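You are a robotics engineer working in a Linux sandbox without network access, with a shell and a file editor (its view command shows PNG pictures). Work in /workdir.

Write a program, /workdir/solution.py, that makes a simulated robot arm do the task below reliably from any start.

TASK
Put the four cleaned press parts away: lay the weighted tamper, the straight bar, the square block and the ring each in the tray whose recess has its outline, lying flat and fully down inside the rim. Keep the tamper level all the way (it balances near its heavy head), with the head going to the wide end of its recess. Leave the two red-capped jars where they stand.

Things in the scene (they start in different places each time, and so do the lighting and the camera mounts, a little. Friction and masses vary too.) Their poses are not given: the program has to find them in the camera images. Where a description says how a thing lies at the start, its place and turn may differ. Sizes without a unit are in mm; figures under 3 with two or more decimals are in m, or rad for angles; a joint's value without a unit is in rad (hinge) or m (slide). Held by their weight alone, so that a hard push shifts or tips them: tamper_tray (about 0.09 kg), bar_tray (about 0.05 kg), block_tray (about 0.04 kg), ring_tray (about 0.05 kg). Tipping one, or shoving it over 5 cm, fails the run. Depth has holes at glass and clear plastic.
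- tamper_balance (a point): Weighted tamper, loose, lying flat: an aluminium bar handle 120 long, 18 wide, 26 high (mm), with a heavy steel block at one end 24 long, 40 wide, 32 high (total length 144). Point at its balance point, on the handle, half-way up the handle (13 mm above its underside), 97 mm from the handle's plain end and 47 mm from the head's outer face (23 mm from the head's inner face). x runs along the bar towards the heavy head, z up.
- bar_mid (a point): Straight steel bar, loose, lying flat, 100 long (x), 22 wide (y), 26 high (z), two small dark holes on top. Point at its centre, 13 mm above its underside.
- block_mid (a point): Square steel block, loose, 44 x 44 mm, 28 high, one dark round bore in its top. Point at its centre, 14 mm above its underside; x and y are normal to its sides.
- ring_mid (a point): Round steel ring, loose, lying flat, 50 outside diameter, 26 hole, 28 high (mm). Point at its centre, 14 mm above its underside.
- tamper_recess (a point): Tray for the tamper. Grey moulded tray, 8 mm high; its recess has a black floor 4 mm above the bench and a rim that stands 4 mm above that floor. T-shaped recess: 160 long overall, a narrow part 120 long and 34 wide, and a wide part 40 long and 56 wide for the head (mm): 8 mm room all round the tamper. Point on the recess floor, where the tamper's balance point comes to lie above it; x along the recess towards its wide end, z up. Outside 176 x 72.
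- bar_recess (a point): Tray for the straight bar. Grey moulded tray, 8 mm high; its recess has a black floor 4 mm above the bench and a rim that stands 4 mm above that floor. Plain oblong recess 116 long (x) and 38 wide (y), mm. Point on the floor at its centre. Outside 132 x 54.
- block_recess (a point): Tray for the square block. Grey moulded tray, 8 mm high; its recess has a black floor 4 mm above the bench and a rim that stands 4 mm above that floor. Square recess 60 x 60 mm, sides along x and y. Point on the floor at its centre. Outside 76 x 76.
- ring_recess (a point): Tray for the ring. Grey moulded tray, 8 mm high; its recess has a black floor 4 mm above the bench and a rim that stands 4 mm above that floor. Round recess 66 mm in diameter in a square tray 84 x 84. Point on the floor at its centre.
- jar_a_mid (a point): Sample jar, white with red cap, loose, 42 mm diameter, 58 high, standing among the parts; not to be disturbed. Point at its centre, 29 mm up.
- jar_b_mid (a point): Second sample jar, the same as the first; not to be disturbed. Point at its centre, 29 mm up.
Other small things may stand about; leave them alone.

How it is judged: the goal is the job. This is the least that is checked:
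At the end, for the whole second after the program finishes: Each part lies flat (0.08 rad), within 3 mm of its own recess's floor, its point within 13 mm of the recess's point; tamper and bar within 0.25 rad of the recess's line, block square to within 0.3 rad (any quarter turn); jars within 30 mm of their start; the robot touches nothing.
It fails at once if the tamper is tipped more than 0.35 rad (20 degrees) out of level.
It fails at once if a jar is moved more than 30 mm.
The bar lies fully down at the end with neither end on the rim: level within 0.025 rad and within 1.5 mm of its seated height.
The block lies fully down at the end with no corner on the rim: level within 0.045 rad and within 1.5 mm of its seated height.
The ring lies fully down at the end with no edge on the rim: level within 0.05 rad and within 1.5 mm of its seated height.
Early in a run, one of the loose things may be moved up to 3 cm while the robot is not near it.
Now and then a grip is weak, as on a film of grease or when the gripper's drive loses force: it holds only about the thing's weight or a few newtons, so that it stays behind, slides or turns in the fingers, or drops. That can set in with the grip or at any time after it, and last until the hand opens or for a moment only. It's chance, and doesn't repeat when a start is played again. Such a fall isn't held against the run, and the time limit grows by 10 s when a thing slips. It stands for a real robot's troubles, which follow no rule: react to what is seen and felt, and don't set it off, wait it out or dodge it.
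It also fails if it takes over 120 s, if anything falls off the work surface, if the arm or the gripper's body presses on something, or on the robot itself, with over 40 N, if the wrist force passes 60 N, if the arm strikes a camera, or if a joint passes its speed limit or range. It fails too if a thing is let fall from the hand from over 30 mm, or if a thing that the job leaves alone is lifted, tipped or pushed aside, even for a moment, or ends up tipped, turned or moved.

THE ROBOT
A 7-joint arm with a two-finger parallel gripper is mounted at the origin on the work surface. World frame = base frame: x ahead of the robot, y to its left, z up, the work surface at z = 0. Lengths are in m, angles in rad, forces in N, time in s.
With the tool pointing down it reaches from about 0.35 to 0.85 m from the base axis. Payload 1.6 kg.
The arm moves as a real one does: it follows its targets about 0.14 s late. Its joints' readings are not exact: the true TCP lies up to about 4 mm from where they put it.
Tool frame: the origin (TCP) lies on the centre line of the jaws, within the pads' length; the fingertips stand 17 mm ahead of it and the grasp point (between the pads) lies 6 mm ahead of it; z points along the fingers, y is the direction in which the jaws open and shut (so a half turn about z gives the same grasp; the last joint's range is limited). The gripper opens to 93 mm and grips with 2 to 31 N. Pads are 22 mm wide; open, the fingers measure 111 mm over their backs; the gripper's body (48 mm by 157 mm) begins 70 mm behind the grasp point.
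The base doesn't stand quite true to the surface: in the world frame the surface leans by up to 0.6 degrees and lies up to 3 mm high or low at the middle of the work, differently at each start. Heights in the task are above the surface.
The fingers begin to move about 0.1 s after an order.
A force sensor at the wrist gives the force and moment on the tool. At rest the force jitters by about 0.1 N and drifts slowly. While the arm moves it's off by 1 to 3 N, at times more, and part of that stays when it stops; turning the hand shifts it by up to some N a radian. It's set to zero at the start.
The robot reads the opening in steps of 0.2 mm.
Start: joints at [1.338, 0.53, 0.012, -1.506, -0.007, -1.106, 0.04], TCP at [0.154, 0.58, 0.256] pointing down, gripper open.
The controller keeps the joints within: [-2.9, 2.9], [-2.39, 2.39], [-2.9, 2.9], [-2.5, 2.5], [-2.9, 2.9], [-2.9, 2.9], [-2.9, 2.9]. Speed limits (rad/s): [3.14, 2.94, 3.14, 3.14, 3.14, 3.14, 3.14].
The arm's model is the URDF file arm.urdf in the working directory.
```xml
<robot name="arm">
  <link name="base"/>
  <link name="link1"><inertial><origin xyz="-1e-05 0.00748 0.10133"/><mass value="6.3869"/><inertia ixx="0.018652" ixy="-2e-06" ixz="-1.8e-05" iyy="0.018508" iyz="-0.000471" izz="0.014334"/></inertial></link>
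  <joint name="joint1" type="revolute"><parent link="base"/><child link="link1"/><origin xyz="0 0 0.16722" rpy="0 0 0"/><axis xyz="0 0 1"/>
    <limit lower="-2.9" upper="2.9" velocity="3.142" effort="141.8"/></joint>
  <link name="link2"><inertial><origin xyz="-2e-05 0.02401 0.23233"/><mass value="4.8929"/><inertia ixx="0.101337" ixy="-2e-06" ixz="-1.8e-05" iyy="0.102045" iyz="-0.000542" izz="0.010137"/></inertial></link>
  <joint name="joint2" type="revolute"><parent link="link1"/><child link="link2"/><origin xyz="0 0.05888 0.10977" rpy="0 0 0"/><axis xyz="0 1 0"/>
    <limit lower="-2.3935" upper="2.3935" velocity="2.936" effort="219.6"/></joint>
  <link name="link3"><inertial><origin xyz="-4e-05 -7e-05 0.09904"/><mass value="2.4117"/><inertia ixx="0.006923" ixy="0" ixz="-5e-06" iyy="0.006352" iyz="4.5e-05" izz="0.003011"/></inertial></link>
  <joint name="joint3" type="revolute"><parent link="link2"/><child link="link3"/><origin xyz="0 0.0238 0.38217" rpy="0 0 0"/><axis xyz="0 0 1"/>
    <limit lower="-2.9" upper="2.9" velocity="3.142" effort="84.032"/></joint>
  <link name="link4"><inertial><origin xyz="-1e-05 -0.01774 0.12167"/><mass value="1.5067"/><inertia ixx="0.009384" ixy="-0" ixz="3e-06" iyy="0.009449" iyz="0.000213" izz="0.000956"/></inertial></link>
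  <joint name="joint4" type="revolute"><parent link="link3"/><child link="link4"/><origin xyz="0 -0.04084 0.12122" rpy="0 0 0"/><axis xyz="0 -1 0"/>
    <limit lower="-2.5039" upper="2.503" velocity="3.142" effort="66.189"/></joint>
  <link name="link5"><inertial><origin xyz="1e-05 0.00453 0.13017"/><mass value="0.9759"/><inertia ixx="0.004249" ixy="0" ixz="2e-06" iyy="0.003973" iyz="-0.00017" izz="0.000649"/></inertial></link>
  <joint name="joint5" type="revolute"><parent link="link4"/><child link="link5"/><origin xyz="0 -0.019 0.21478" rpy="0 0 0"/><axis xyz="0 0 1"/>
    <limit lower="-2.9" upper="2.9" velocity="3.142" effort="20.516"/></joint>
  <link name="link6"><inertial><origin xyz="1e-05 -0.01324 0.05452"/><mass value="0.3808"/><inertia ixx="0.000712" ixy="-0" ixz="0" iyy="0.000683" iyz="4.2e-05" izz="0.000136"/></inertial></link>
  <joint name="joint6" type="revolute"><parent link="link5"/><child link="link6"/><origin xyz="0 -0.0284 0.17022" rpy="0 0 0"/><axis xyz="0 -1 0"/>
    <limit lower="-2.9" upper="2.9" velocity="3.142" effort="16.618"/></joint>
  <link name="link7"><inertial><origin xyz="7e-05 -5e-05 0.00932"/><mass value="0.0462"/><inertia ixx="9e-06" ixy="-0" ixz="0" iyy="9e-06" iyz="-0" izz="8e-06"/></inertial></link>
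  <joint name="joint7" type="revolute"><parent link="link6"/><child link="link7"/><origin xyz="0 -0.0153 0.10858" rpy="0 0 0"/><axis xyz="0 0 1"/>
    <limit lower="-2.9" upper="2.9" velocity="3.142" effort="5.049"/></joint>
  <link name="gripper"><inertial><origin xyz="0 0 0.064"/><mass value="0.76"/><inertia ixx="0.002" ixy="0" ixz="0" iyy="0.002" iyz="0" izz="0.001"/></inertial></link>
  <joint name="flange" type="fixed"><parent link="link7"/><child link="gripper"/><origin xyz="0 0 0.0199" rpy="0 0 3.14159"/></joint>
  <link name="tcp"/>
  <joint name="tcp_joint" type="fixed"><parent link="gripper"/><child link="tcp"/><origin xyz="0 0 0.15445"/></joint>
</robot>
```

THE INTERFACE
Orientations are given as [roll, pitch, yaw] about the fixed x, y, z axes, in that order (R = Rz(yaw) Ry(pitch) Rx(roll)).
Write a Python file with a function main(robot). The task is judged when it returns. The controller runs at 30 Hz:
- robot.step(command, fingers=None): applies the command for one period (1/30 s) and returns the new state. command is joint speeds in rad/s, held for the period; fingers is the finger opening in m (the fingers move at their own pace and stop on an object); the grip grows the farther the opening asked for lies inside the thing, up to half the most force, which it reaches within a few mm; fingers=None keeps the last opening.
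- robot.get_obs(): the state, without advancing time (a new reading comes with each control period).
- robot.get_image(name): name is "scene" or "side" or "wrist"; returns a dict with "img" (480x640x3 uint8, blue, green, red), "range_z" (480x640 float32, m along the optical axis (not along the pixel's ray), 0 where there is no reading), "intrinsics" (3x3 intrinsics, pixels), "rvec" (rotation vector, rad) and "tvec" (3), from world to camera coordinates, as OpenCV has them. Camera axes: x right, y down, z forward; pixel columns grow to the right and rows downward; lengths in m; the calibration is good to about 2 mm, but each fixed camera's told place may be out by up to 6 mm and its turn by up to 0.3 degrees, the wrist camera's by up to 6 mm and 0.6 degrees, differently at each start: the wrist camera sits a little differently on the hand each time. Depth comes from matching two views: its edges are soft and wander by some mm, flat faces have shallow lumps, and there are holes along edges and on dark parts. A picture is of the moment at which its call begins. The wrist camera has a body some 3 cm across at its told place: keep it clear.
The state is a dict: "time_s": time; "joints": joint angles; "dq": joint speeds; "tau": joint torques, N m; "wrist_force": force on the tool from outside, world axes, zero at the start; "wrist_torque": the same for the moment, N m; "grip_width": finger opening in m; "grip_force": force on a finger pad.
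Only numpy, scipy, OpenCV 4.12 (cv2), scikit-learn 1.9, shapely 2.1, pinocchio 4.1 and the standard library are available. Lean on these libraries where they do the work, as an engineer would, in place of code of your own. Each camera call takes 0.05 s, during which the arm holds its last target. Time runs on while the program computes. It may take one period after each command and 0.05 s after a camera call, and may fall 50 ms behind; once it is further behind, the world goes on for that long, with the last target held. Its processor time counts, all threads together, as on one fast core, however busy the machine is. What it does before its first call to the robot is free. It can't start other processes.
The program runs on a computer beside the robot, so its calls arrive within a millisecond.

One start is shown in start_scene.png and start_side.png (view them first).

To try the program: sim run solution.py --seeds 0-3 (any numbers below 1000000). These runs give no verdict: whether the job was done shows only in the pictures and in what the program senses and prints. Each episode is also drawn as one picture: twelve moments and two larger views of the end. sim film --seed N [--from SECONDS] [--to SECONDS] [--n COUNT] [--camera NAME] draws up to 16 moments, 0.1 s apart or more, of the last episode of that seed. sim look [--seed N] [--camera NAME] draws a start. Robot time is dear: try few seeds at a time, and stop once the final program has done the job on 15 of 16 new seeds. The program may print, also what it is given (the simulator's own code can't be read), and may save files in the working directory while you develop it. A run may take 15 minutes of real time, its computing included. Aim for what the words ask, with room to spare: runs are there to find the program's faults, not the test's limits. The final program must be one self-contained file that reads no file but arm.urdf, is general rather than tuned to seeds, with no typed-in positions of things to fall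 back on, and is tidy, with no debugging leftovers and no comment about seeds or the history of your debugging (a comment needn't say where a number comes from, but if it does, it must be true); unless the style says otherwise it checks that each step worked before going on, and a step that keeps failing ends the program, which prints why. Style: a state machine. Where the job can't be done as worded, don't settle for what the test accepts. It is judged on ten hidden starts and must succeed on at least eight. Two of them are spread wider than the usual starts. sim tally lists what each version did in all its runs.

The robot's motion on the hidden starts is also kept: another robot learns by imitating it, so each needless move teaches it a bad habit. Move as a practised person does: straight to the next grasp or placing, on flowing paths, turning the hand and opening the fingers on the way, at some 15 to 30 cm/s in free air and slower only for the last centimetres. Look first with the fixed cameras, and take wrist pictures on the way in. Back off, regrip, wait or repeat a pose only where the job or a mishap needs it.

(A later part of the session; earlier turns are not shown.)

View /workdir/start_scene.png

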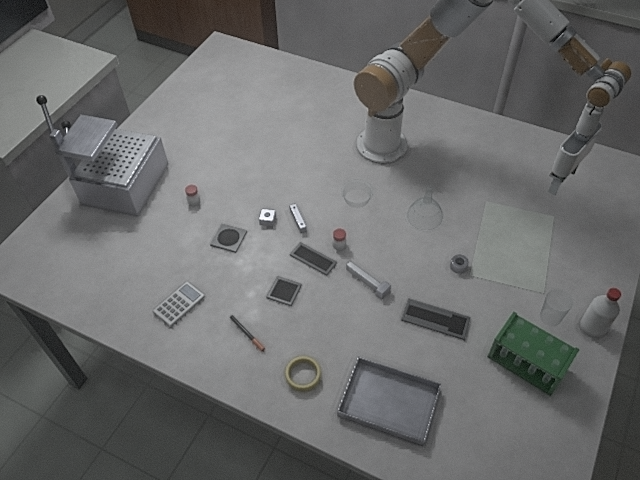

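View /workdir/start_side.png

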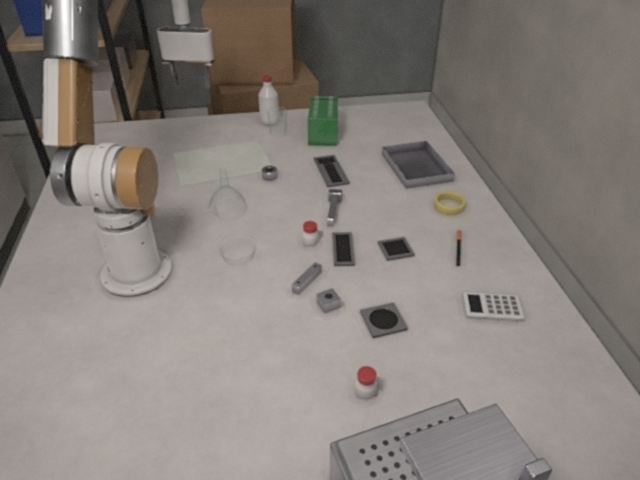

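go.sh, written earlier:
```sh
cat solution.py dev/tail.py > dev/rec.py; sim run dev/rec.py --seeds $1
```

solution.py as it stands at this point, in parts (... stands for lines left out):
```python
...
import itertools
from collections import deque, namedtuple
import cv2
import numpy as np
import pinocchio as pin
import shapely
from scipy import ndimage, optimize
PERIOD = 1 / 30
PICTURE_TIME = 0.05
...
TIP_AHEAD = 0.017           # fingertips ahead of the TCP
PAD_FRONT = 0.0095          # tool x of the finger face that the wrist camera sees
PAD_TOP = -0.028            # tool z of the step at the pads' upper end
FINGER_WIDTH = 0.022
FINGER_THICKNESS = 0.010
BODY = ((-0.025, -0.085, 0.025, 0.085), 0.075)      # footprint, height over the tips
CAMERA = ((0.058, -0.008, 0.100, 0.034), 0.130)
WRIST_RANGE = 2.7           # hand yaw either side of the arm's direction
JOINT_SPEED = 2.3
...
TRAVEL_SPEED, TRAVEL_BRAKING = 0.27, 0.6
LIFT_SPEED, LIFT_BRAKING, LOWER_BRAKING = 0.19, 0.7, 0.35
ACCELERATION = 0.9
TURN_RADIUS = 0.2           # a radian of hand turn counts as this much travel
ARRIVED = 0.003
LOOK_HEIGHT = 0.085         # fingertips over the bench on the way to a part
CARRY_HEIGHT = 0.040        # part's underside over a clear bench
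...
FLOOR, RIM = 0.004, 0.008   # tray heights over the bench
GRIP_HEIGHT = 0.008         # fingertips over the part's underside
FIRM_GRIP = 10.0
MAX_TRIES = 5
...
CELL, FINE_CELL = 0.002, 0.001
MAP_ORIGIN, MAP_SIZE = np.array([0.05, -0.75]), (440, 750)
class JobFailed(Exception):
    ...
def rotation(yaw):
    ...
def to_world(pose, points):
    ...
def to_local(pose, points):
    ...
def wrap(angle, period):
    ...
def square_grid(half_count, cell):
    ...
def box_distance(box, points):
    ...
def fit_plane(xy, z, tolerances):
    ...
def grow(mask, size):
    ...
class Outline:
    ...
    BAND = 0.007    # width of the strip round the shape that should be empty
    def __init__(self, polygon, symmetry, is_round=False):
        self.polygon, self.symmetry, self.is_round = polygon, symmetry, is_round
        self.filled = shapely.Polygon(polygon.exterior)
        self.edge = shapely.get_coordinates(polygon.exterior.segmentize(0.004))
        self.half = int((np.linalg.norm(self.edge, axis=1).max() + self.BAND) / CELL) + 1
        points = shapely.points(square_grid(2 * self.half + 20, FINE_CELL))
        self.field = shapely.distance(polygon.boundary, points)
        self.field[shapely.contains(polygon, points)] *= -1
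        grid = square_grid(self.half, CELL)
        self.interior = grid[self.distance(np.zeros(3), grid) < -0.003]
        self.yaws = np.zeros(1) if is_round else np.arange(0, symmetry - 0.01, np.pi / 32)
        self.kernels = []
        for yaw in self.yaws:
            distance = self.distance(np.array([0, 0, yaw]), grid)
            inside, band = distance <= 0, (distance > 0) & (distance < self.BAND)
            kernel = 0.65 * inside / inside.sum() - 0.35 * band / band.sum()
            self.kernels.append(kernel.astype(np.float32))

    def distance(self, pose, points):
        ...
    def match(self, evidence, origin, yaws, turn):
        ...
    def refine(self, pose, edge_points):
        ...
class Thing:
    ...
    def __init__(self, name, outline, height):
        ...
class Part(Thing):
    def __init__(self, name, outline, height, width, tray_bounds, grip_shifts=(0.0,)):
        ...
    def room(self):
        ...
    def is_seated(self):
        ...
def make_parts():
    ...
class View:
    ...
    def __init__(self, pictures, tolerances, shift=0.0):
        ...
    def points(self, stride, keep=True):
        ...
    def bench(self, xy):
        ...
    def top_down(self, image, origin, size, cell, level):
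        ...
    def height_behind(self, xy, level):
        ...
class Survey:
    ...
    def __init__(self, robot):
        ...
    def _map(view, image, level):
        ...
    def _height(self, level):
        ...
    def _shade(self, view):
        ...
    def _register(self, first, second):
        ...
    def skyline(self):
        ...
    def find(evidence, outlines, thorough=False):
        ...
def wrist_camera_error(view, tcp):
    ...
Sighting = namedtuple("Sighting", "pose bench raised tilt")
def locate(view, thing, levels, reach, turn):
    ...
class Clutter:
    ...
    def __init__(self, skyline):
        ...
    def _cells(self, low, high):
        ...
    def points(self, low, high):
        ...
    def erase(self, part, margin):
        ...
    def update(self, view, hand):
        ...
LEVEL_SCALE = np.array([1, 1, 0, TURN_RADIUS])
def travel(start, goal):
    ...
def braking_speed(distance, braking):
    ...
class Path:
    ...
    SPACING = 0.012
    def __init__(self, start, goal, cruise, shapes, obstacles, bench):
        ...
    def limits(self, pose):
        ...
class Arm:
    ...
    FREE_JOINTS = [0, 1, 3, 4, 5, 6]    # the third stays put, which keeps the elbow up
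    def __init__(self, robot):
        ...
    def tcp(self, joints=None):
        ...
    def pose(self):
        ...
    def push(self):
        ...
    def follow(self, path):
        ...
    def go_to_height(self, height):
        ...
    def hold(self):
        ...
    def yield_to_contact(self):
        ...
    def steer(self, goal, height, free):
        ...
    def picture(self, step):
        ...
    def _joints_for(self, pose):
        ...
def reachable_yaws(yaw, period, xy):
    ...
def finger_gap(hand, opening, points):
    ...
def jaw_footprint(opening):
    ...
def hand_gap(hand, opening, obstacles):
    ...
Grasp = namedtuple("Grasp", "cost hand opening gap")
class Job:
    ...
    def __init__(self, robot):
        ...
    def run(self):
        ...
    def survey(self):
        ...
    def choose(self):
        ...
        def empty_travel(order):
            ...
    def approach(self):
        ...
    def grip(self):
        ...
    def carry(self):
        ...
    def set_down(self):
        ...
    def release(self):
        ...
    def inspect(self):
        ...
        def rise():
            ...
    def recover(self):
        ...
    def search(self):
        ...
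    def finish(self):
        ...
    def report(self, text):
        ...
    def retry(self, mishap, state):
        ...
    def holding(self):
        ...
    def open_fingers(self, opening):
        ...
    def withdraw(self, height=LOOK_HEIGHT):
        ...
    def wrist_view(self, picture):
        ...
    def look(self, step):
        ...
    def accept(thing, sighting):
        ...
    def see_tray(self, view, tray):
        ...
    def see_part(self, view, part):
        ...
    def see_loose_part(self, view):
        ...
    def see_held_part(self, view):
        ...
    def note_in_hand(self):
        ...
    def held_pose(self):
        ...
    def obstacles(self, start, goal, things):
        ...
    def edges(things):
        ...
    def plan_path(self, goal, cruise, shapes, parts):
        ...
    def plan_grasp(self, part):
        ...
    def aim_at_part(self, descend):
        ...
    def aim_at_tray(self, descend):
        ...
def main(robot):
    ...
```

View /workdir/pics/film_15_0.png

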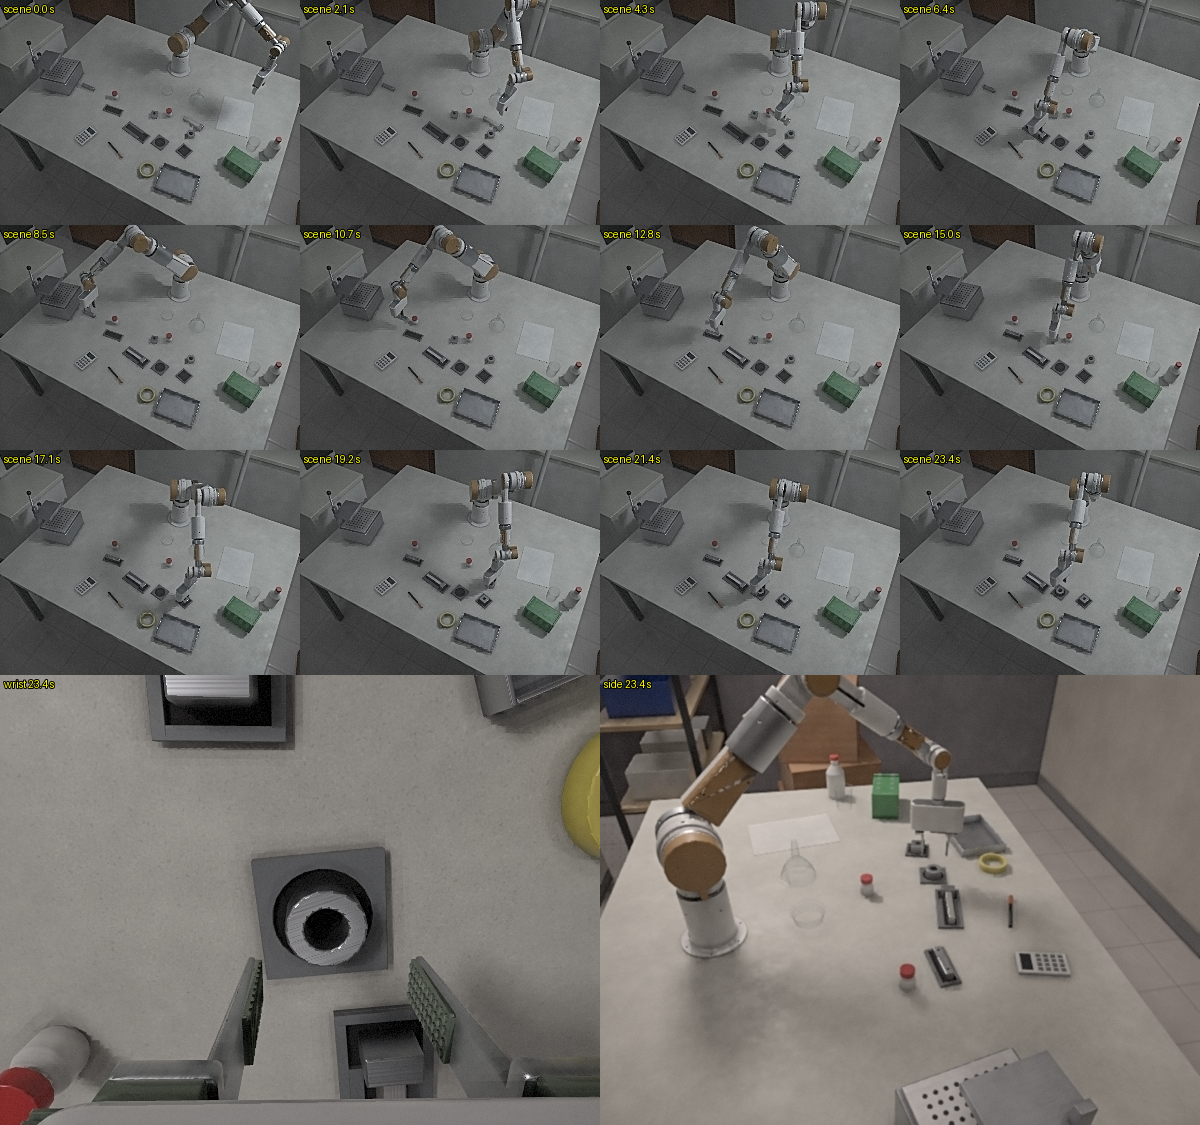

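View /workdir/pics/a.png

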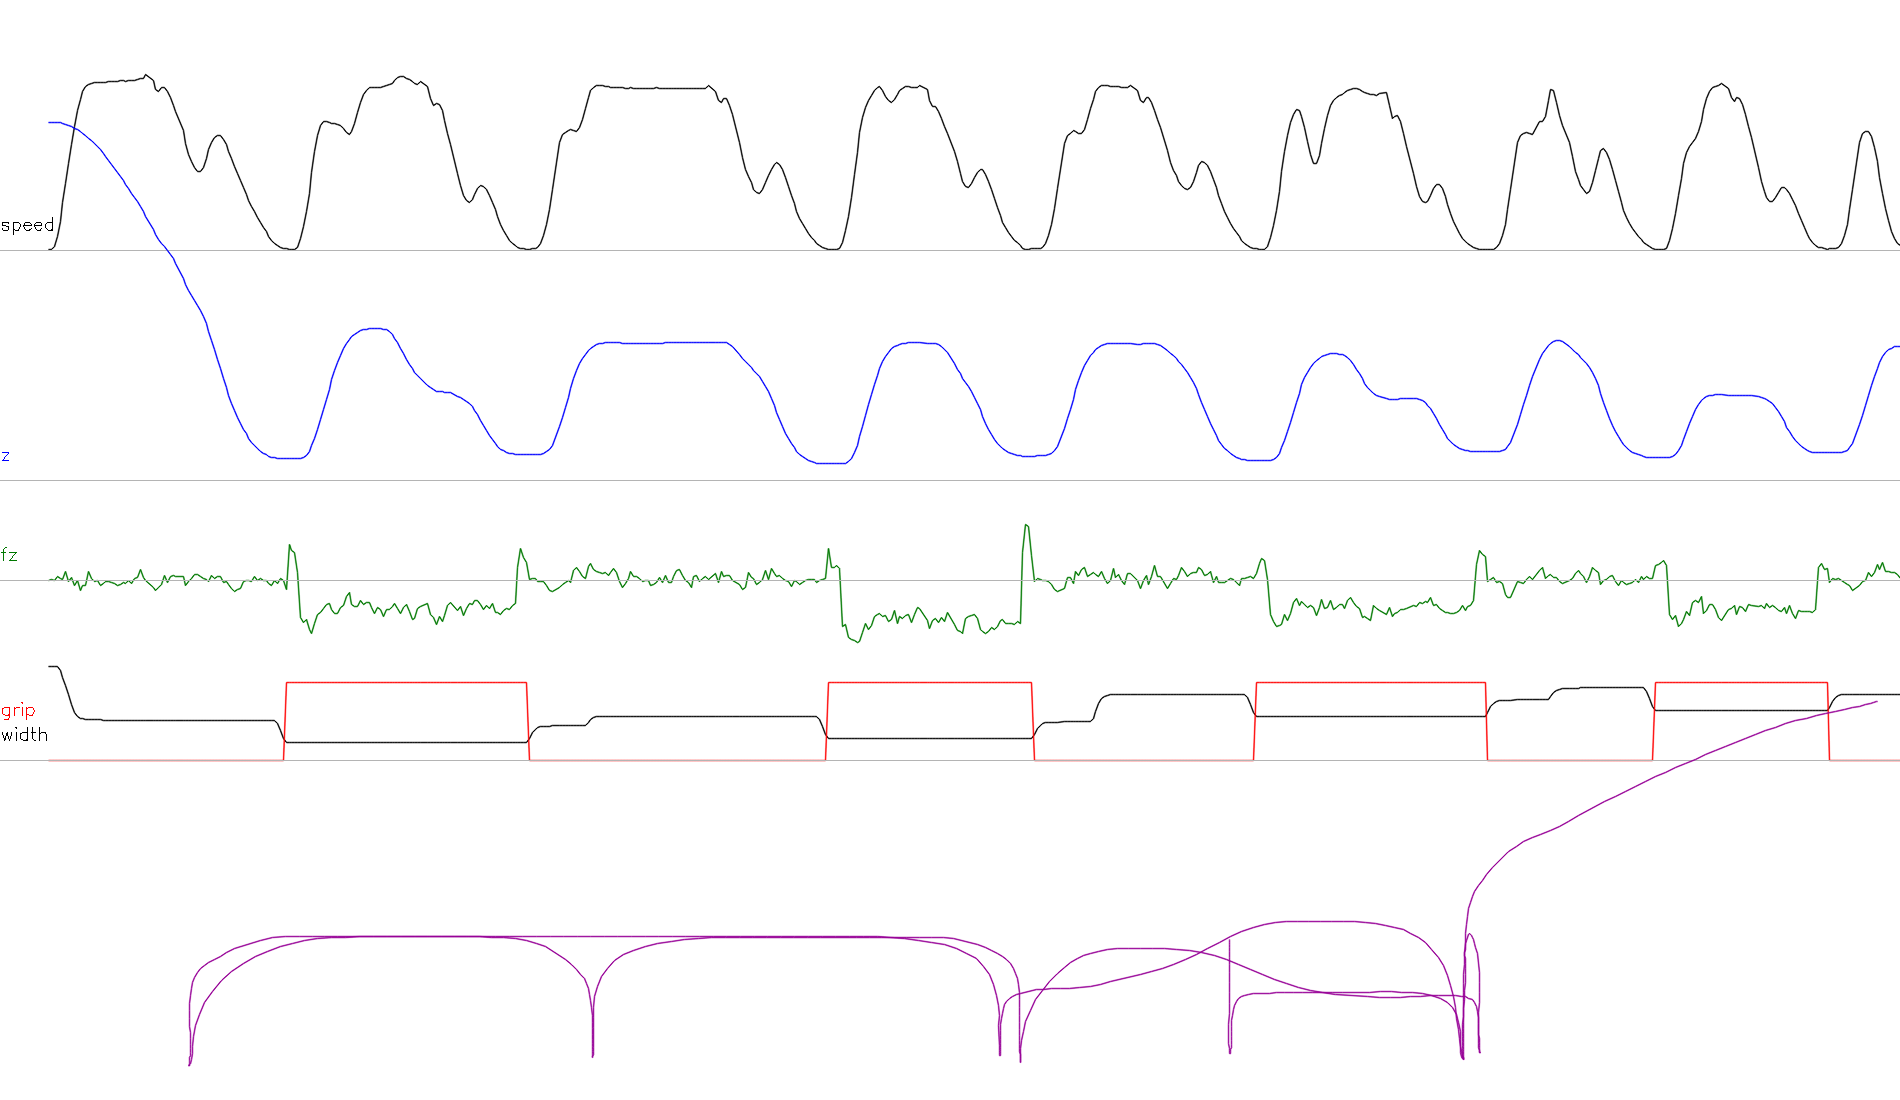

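```bash
cd /workdir; sed -i 's/grid) < -0.003\]/grid) < -0.0025]/' solution.py; sh dev/go.sh 2-11
```

```text
seed 2: ran (27.52 s, 0.05 s of it while the program computed)
  peaks (forces smoothed over 0.04 s; joint_speed as a share of its limit): {'wrist_N': 6.68, 'joint_speed': 0.4}
  printed:
      6.0 s  bar seated, 6.3 mm from the nearest wall
     10.5 s  tamper seated, 6.8 mm from the nearest wall
     12.8 s  ring: it slipped from the fingers
     14.6 s  ring: it slipped from the fingers
     19.4 s  ring seated, 6.9 mm from the nearest wall
     25.7 s  block seated, 7.1 mm from the nearest wall
     26.2 s  all four parts lie in their trays
    rec 2281777
seed 3: ran (24.18 s)
  peaks (forces smoothed over 0.04 s; joint_speed as a share of its limit): {'wrist_N': 5.71, 'joint_speed': 0.42}
  printed:
      7.1 s  tamper seated, 6.2 mm from the nearest wall
     11.4 s  bar seated, 6.5 mm from the nearest wall
     16.1 s  ring seated, 6.7 mm from the nearest wall
     22.3 s  block seated, 6.7 mm from the nearest wall
     22.9 s  all four parts lie in their trays
    rec 2349400
seed 4: ran (24.37 s, 0.07 s of it while the program computed)
  peaks (forces smoothed over 0.04 s; joint_speed as a share of its limit): {'wrist_N': 5.73, 'joint_speed': 0.26}
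  printed:
      6.8 s  bar seated, 6.7 mm from the nearest wall
     11.8 s  block seated, 6.8 mm from the nearest wall
     17.5 s  ring seated, 7.0 mm from the nearest wall
     22.5 s  tamper seated, 6.6 mm from the nearest wall
     23.1 s  all four parts lie in their trays
    rec 1894903
seed 5: ran (22.99 s, 0.24 s of it while the program computed)
  peaks (forces smoothed over 0.04 s; joint_speed as a share of its limit): {'wrist_N': 6.68, 'joint_speed': 0.31}
  printed:
      6.1 s  tamper seated, 6.5 mm from the nearest wall
     11.6 s  block seated, 6.4 mm from the nearest wall
     16.7 s  ring seated, 6.7 mm from the nearest wall
     21.1 s  bar seated, 6.8 mm from the nearest wall
     21.7 s  all four parts lie in their trays
    rec 2457490
seed 6: ran (21.93 s, 0.1 s of it while the program computed)
  peaks (forces smoothed over 0.04 s; joint_speed as a share of its limit): {'wrist_N': 6.42, 'joint_speed': 0.28}
  printed:
      5.8 s  block seated, 7.1 mm from the nearest wall
     11.2 s  ring seated, 6.5 mm from the nearest wall
     15.3 s  bar seated, 7.0 mm from the nearest wall
     20.1 s  tamper seated, 7.0 mm from the nearest wall
     20.6 s  all four parts lie in their trays
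    rec 2096354
seed 7: ran (23.23 s)
  peaks (forces smoothed over 0.04 s; joint_speed as a share of its limit): {'wrist_N': 6.12, 'joint_speed': 0.29}
  printed:
      7.2 s  block seated, 4.8 mm from the nearest wall
     11.4 s  bar seated, 7.4 mm from the nearest wall
     15.5 s  ring seated, 7.0 mm from the nearest wall
     21.4 s  tamper seated, 6.7 mm from the nearest wall
     21.9 s  all four parts lie in their trays
    rec 2223229
seed 8: ran (24.57 s)
  peaks (forces smoothed over 0.04 s; joint_speed as a share of its limit): {'wrist_N': 7.14, 'joint_speed': 0.26}
  printed:
      7.1 s  ring seated, 6.9 mm from the nearest wall
     12.3 s  tamper seated, 6.7 mm from the nearest wall
     17.1 s  block seated, 7.0 mm from the nearest wall
     22.7 s  bar seated, 6.4 mm from the nearest wall
     23.3 s  all four parts lie in their trays
    rec 2243339
seed 9: ran (24.03 s, 0.05 s of it while the program computed)
  peaks (forces smoothed over 0.04 s; joint_speed as a share of its limit): {'wrist_N': 6.19, 'joint_speed': 0.39}
  printed:
      6.8 s  bar seated, 5.6 mm from the nearest wall
     12.7 s  tamper seated, 6.1 mm from the nearest wall
     17.6 s  ring seated, 6.8 mm from the nearest wall
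     22.2 s  block seated, 6.7 mm from the nearest wall
     22.7 s  all four parts lie in their trays
    rec 2189725
seed 10: ran (26.14 s, 0.07 s of it while the program computed)
  peaks (forces smoothed over 0.04 s; joint_speed as a share of its limit): {'wrist_N': 9.07, 'joint_speed': 0.36}
  printed:
      7.9 s  block seated, 4.7 mm from the nearest wall
     12.3 s  tamper seated, 6.8 mm from the nearest wall
     17.2 s  bar seated, 7.1 mm from the nearest wall
     24.3 s  ring seated, 7.2 mm from the nearest wall
     24.8 s  all four parts lie in their trays
    rec 2250512
seed 11: ran (22.93 s)
  peaks (forces smoothed over 0.04 s; joint_speed as a share of its limit): {'wrist_N': 7.39, 'joint_speed': 0.28}
  printed:
      5.6 s  ring seated, 6.8 mm from the nearest wall
      9.7 s  tamper seated, 5.7 mm from the nearest wall
     15.6 s  block seated, 5.7 mm from the nearest wall
     21.1 s  bar seated, 5.8 mm from the nearest wall
     21.6 s  all four parts lie in their trays
    rec 2190541
seed 2 drawn, picture: /workdir/pics/film_25_2.png
seed 3 drawn, picture: /workdir/pics/film_25_3.png
seed 4 drawn, picture: /workdir/pics/film_25_4.png
seed 5 drawn, picture: /workdir/pics/film_25_5.png
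seed 6 drawn, picture: /workdir/pics/film_25_6.png
seed 7 drawn, picture: /workdir/pics/film_25_7.png
seed 8 drawn, picture: /workdir/pics/film_25_8.png
seed 9 drawn, picture: /workdir/pics/film_25_9.png
seed 10 drawn, picture: /workdir/pics/film_25_10.png
seed 11 drawn, picture: /workdir/pics/film_25_11.png
10 run
```

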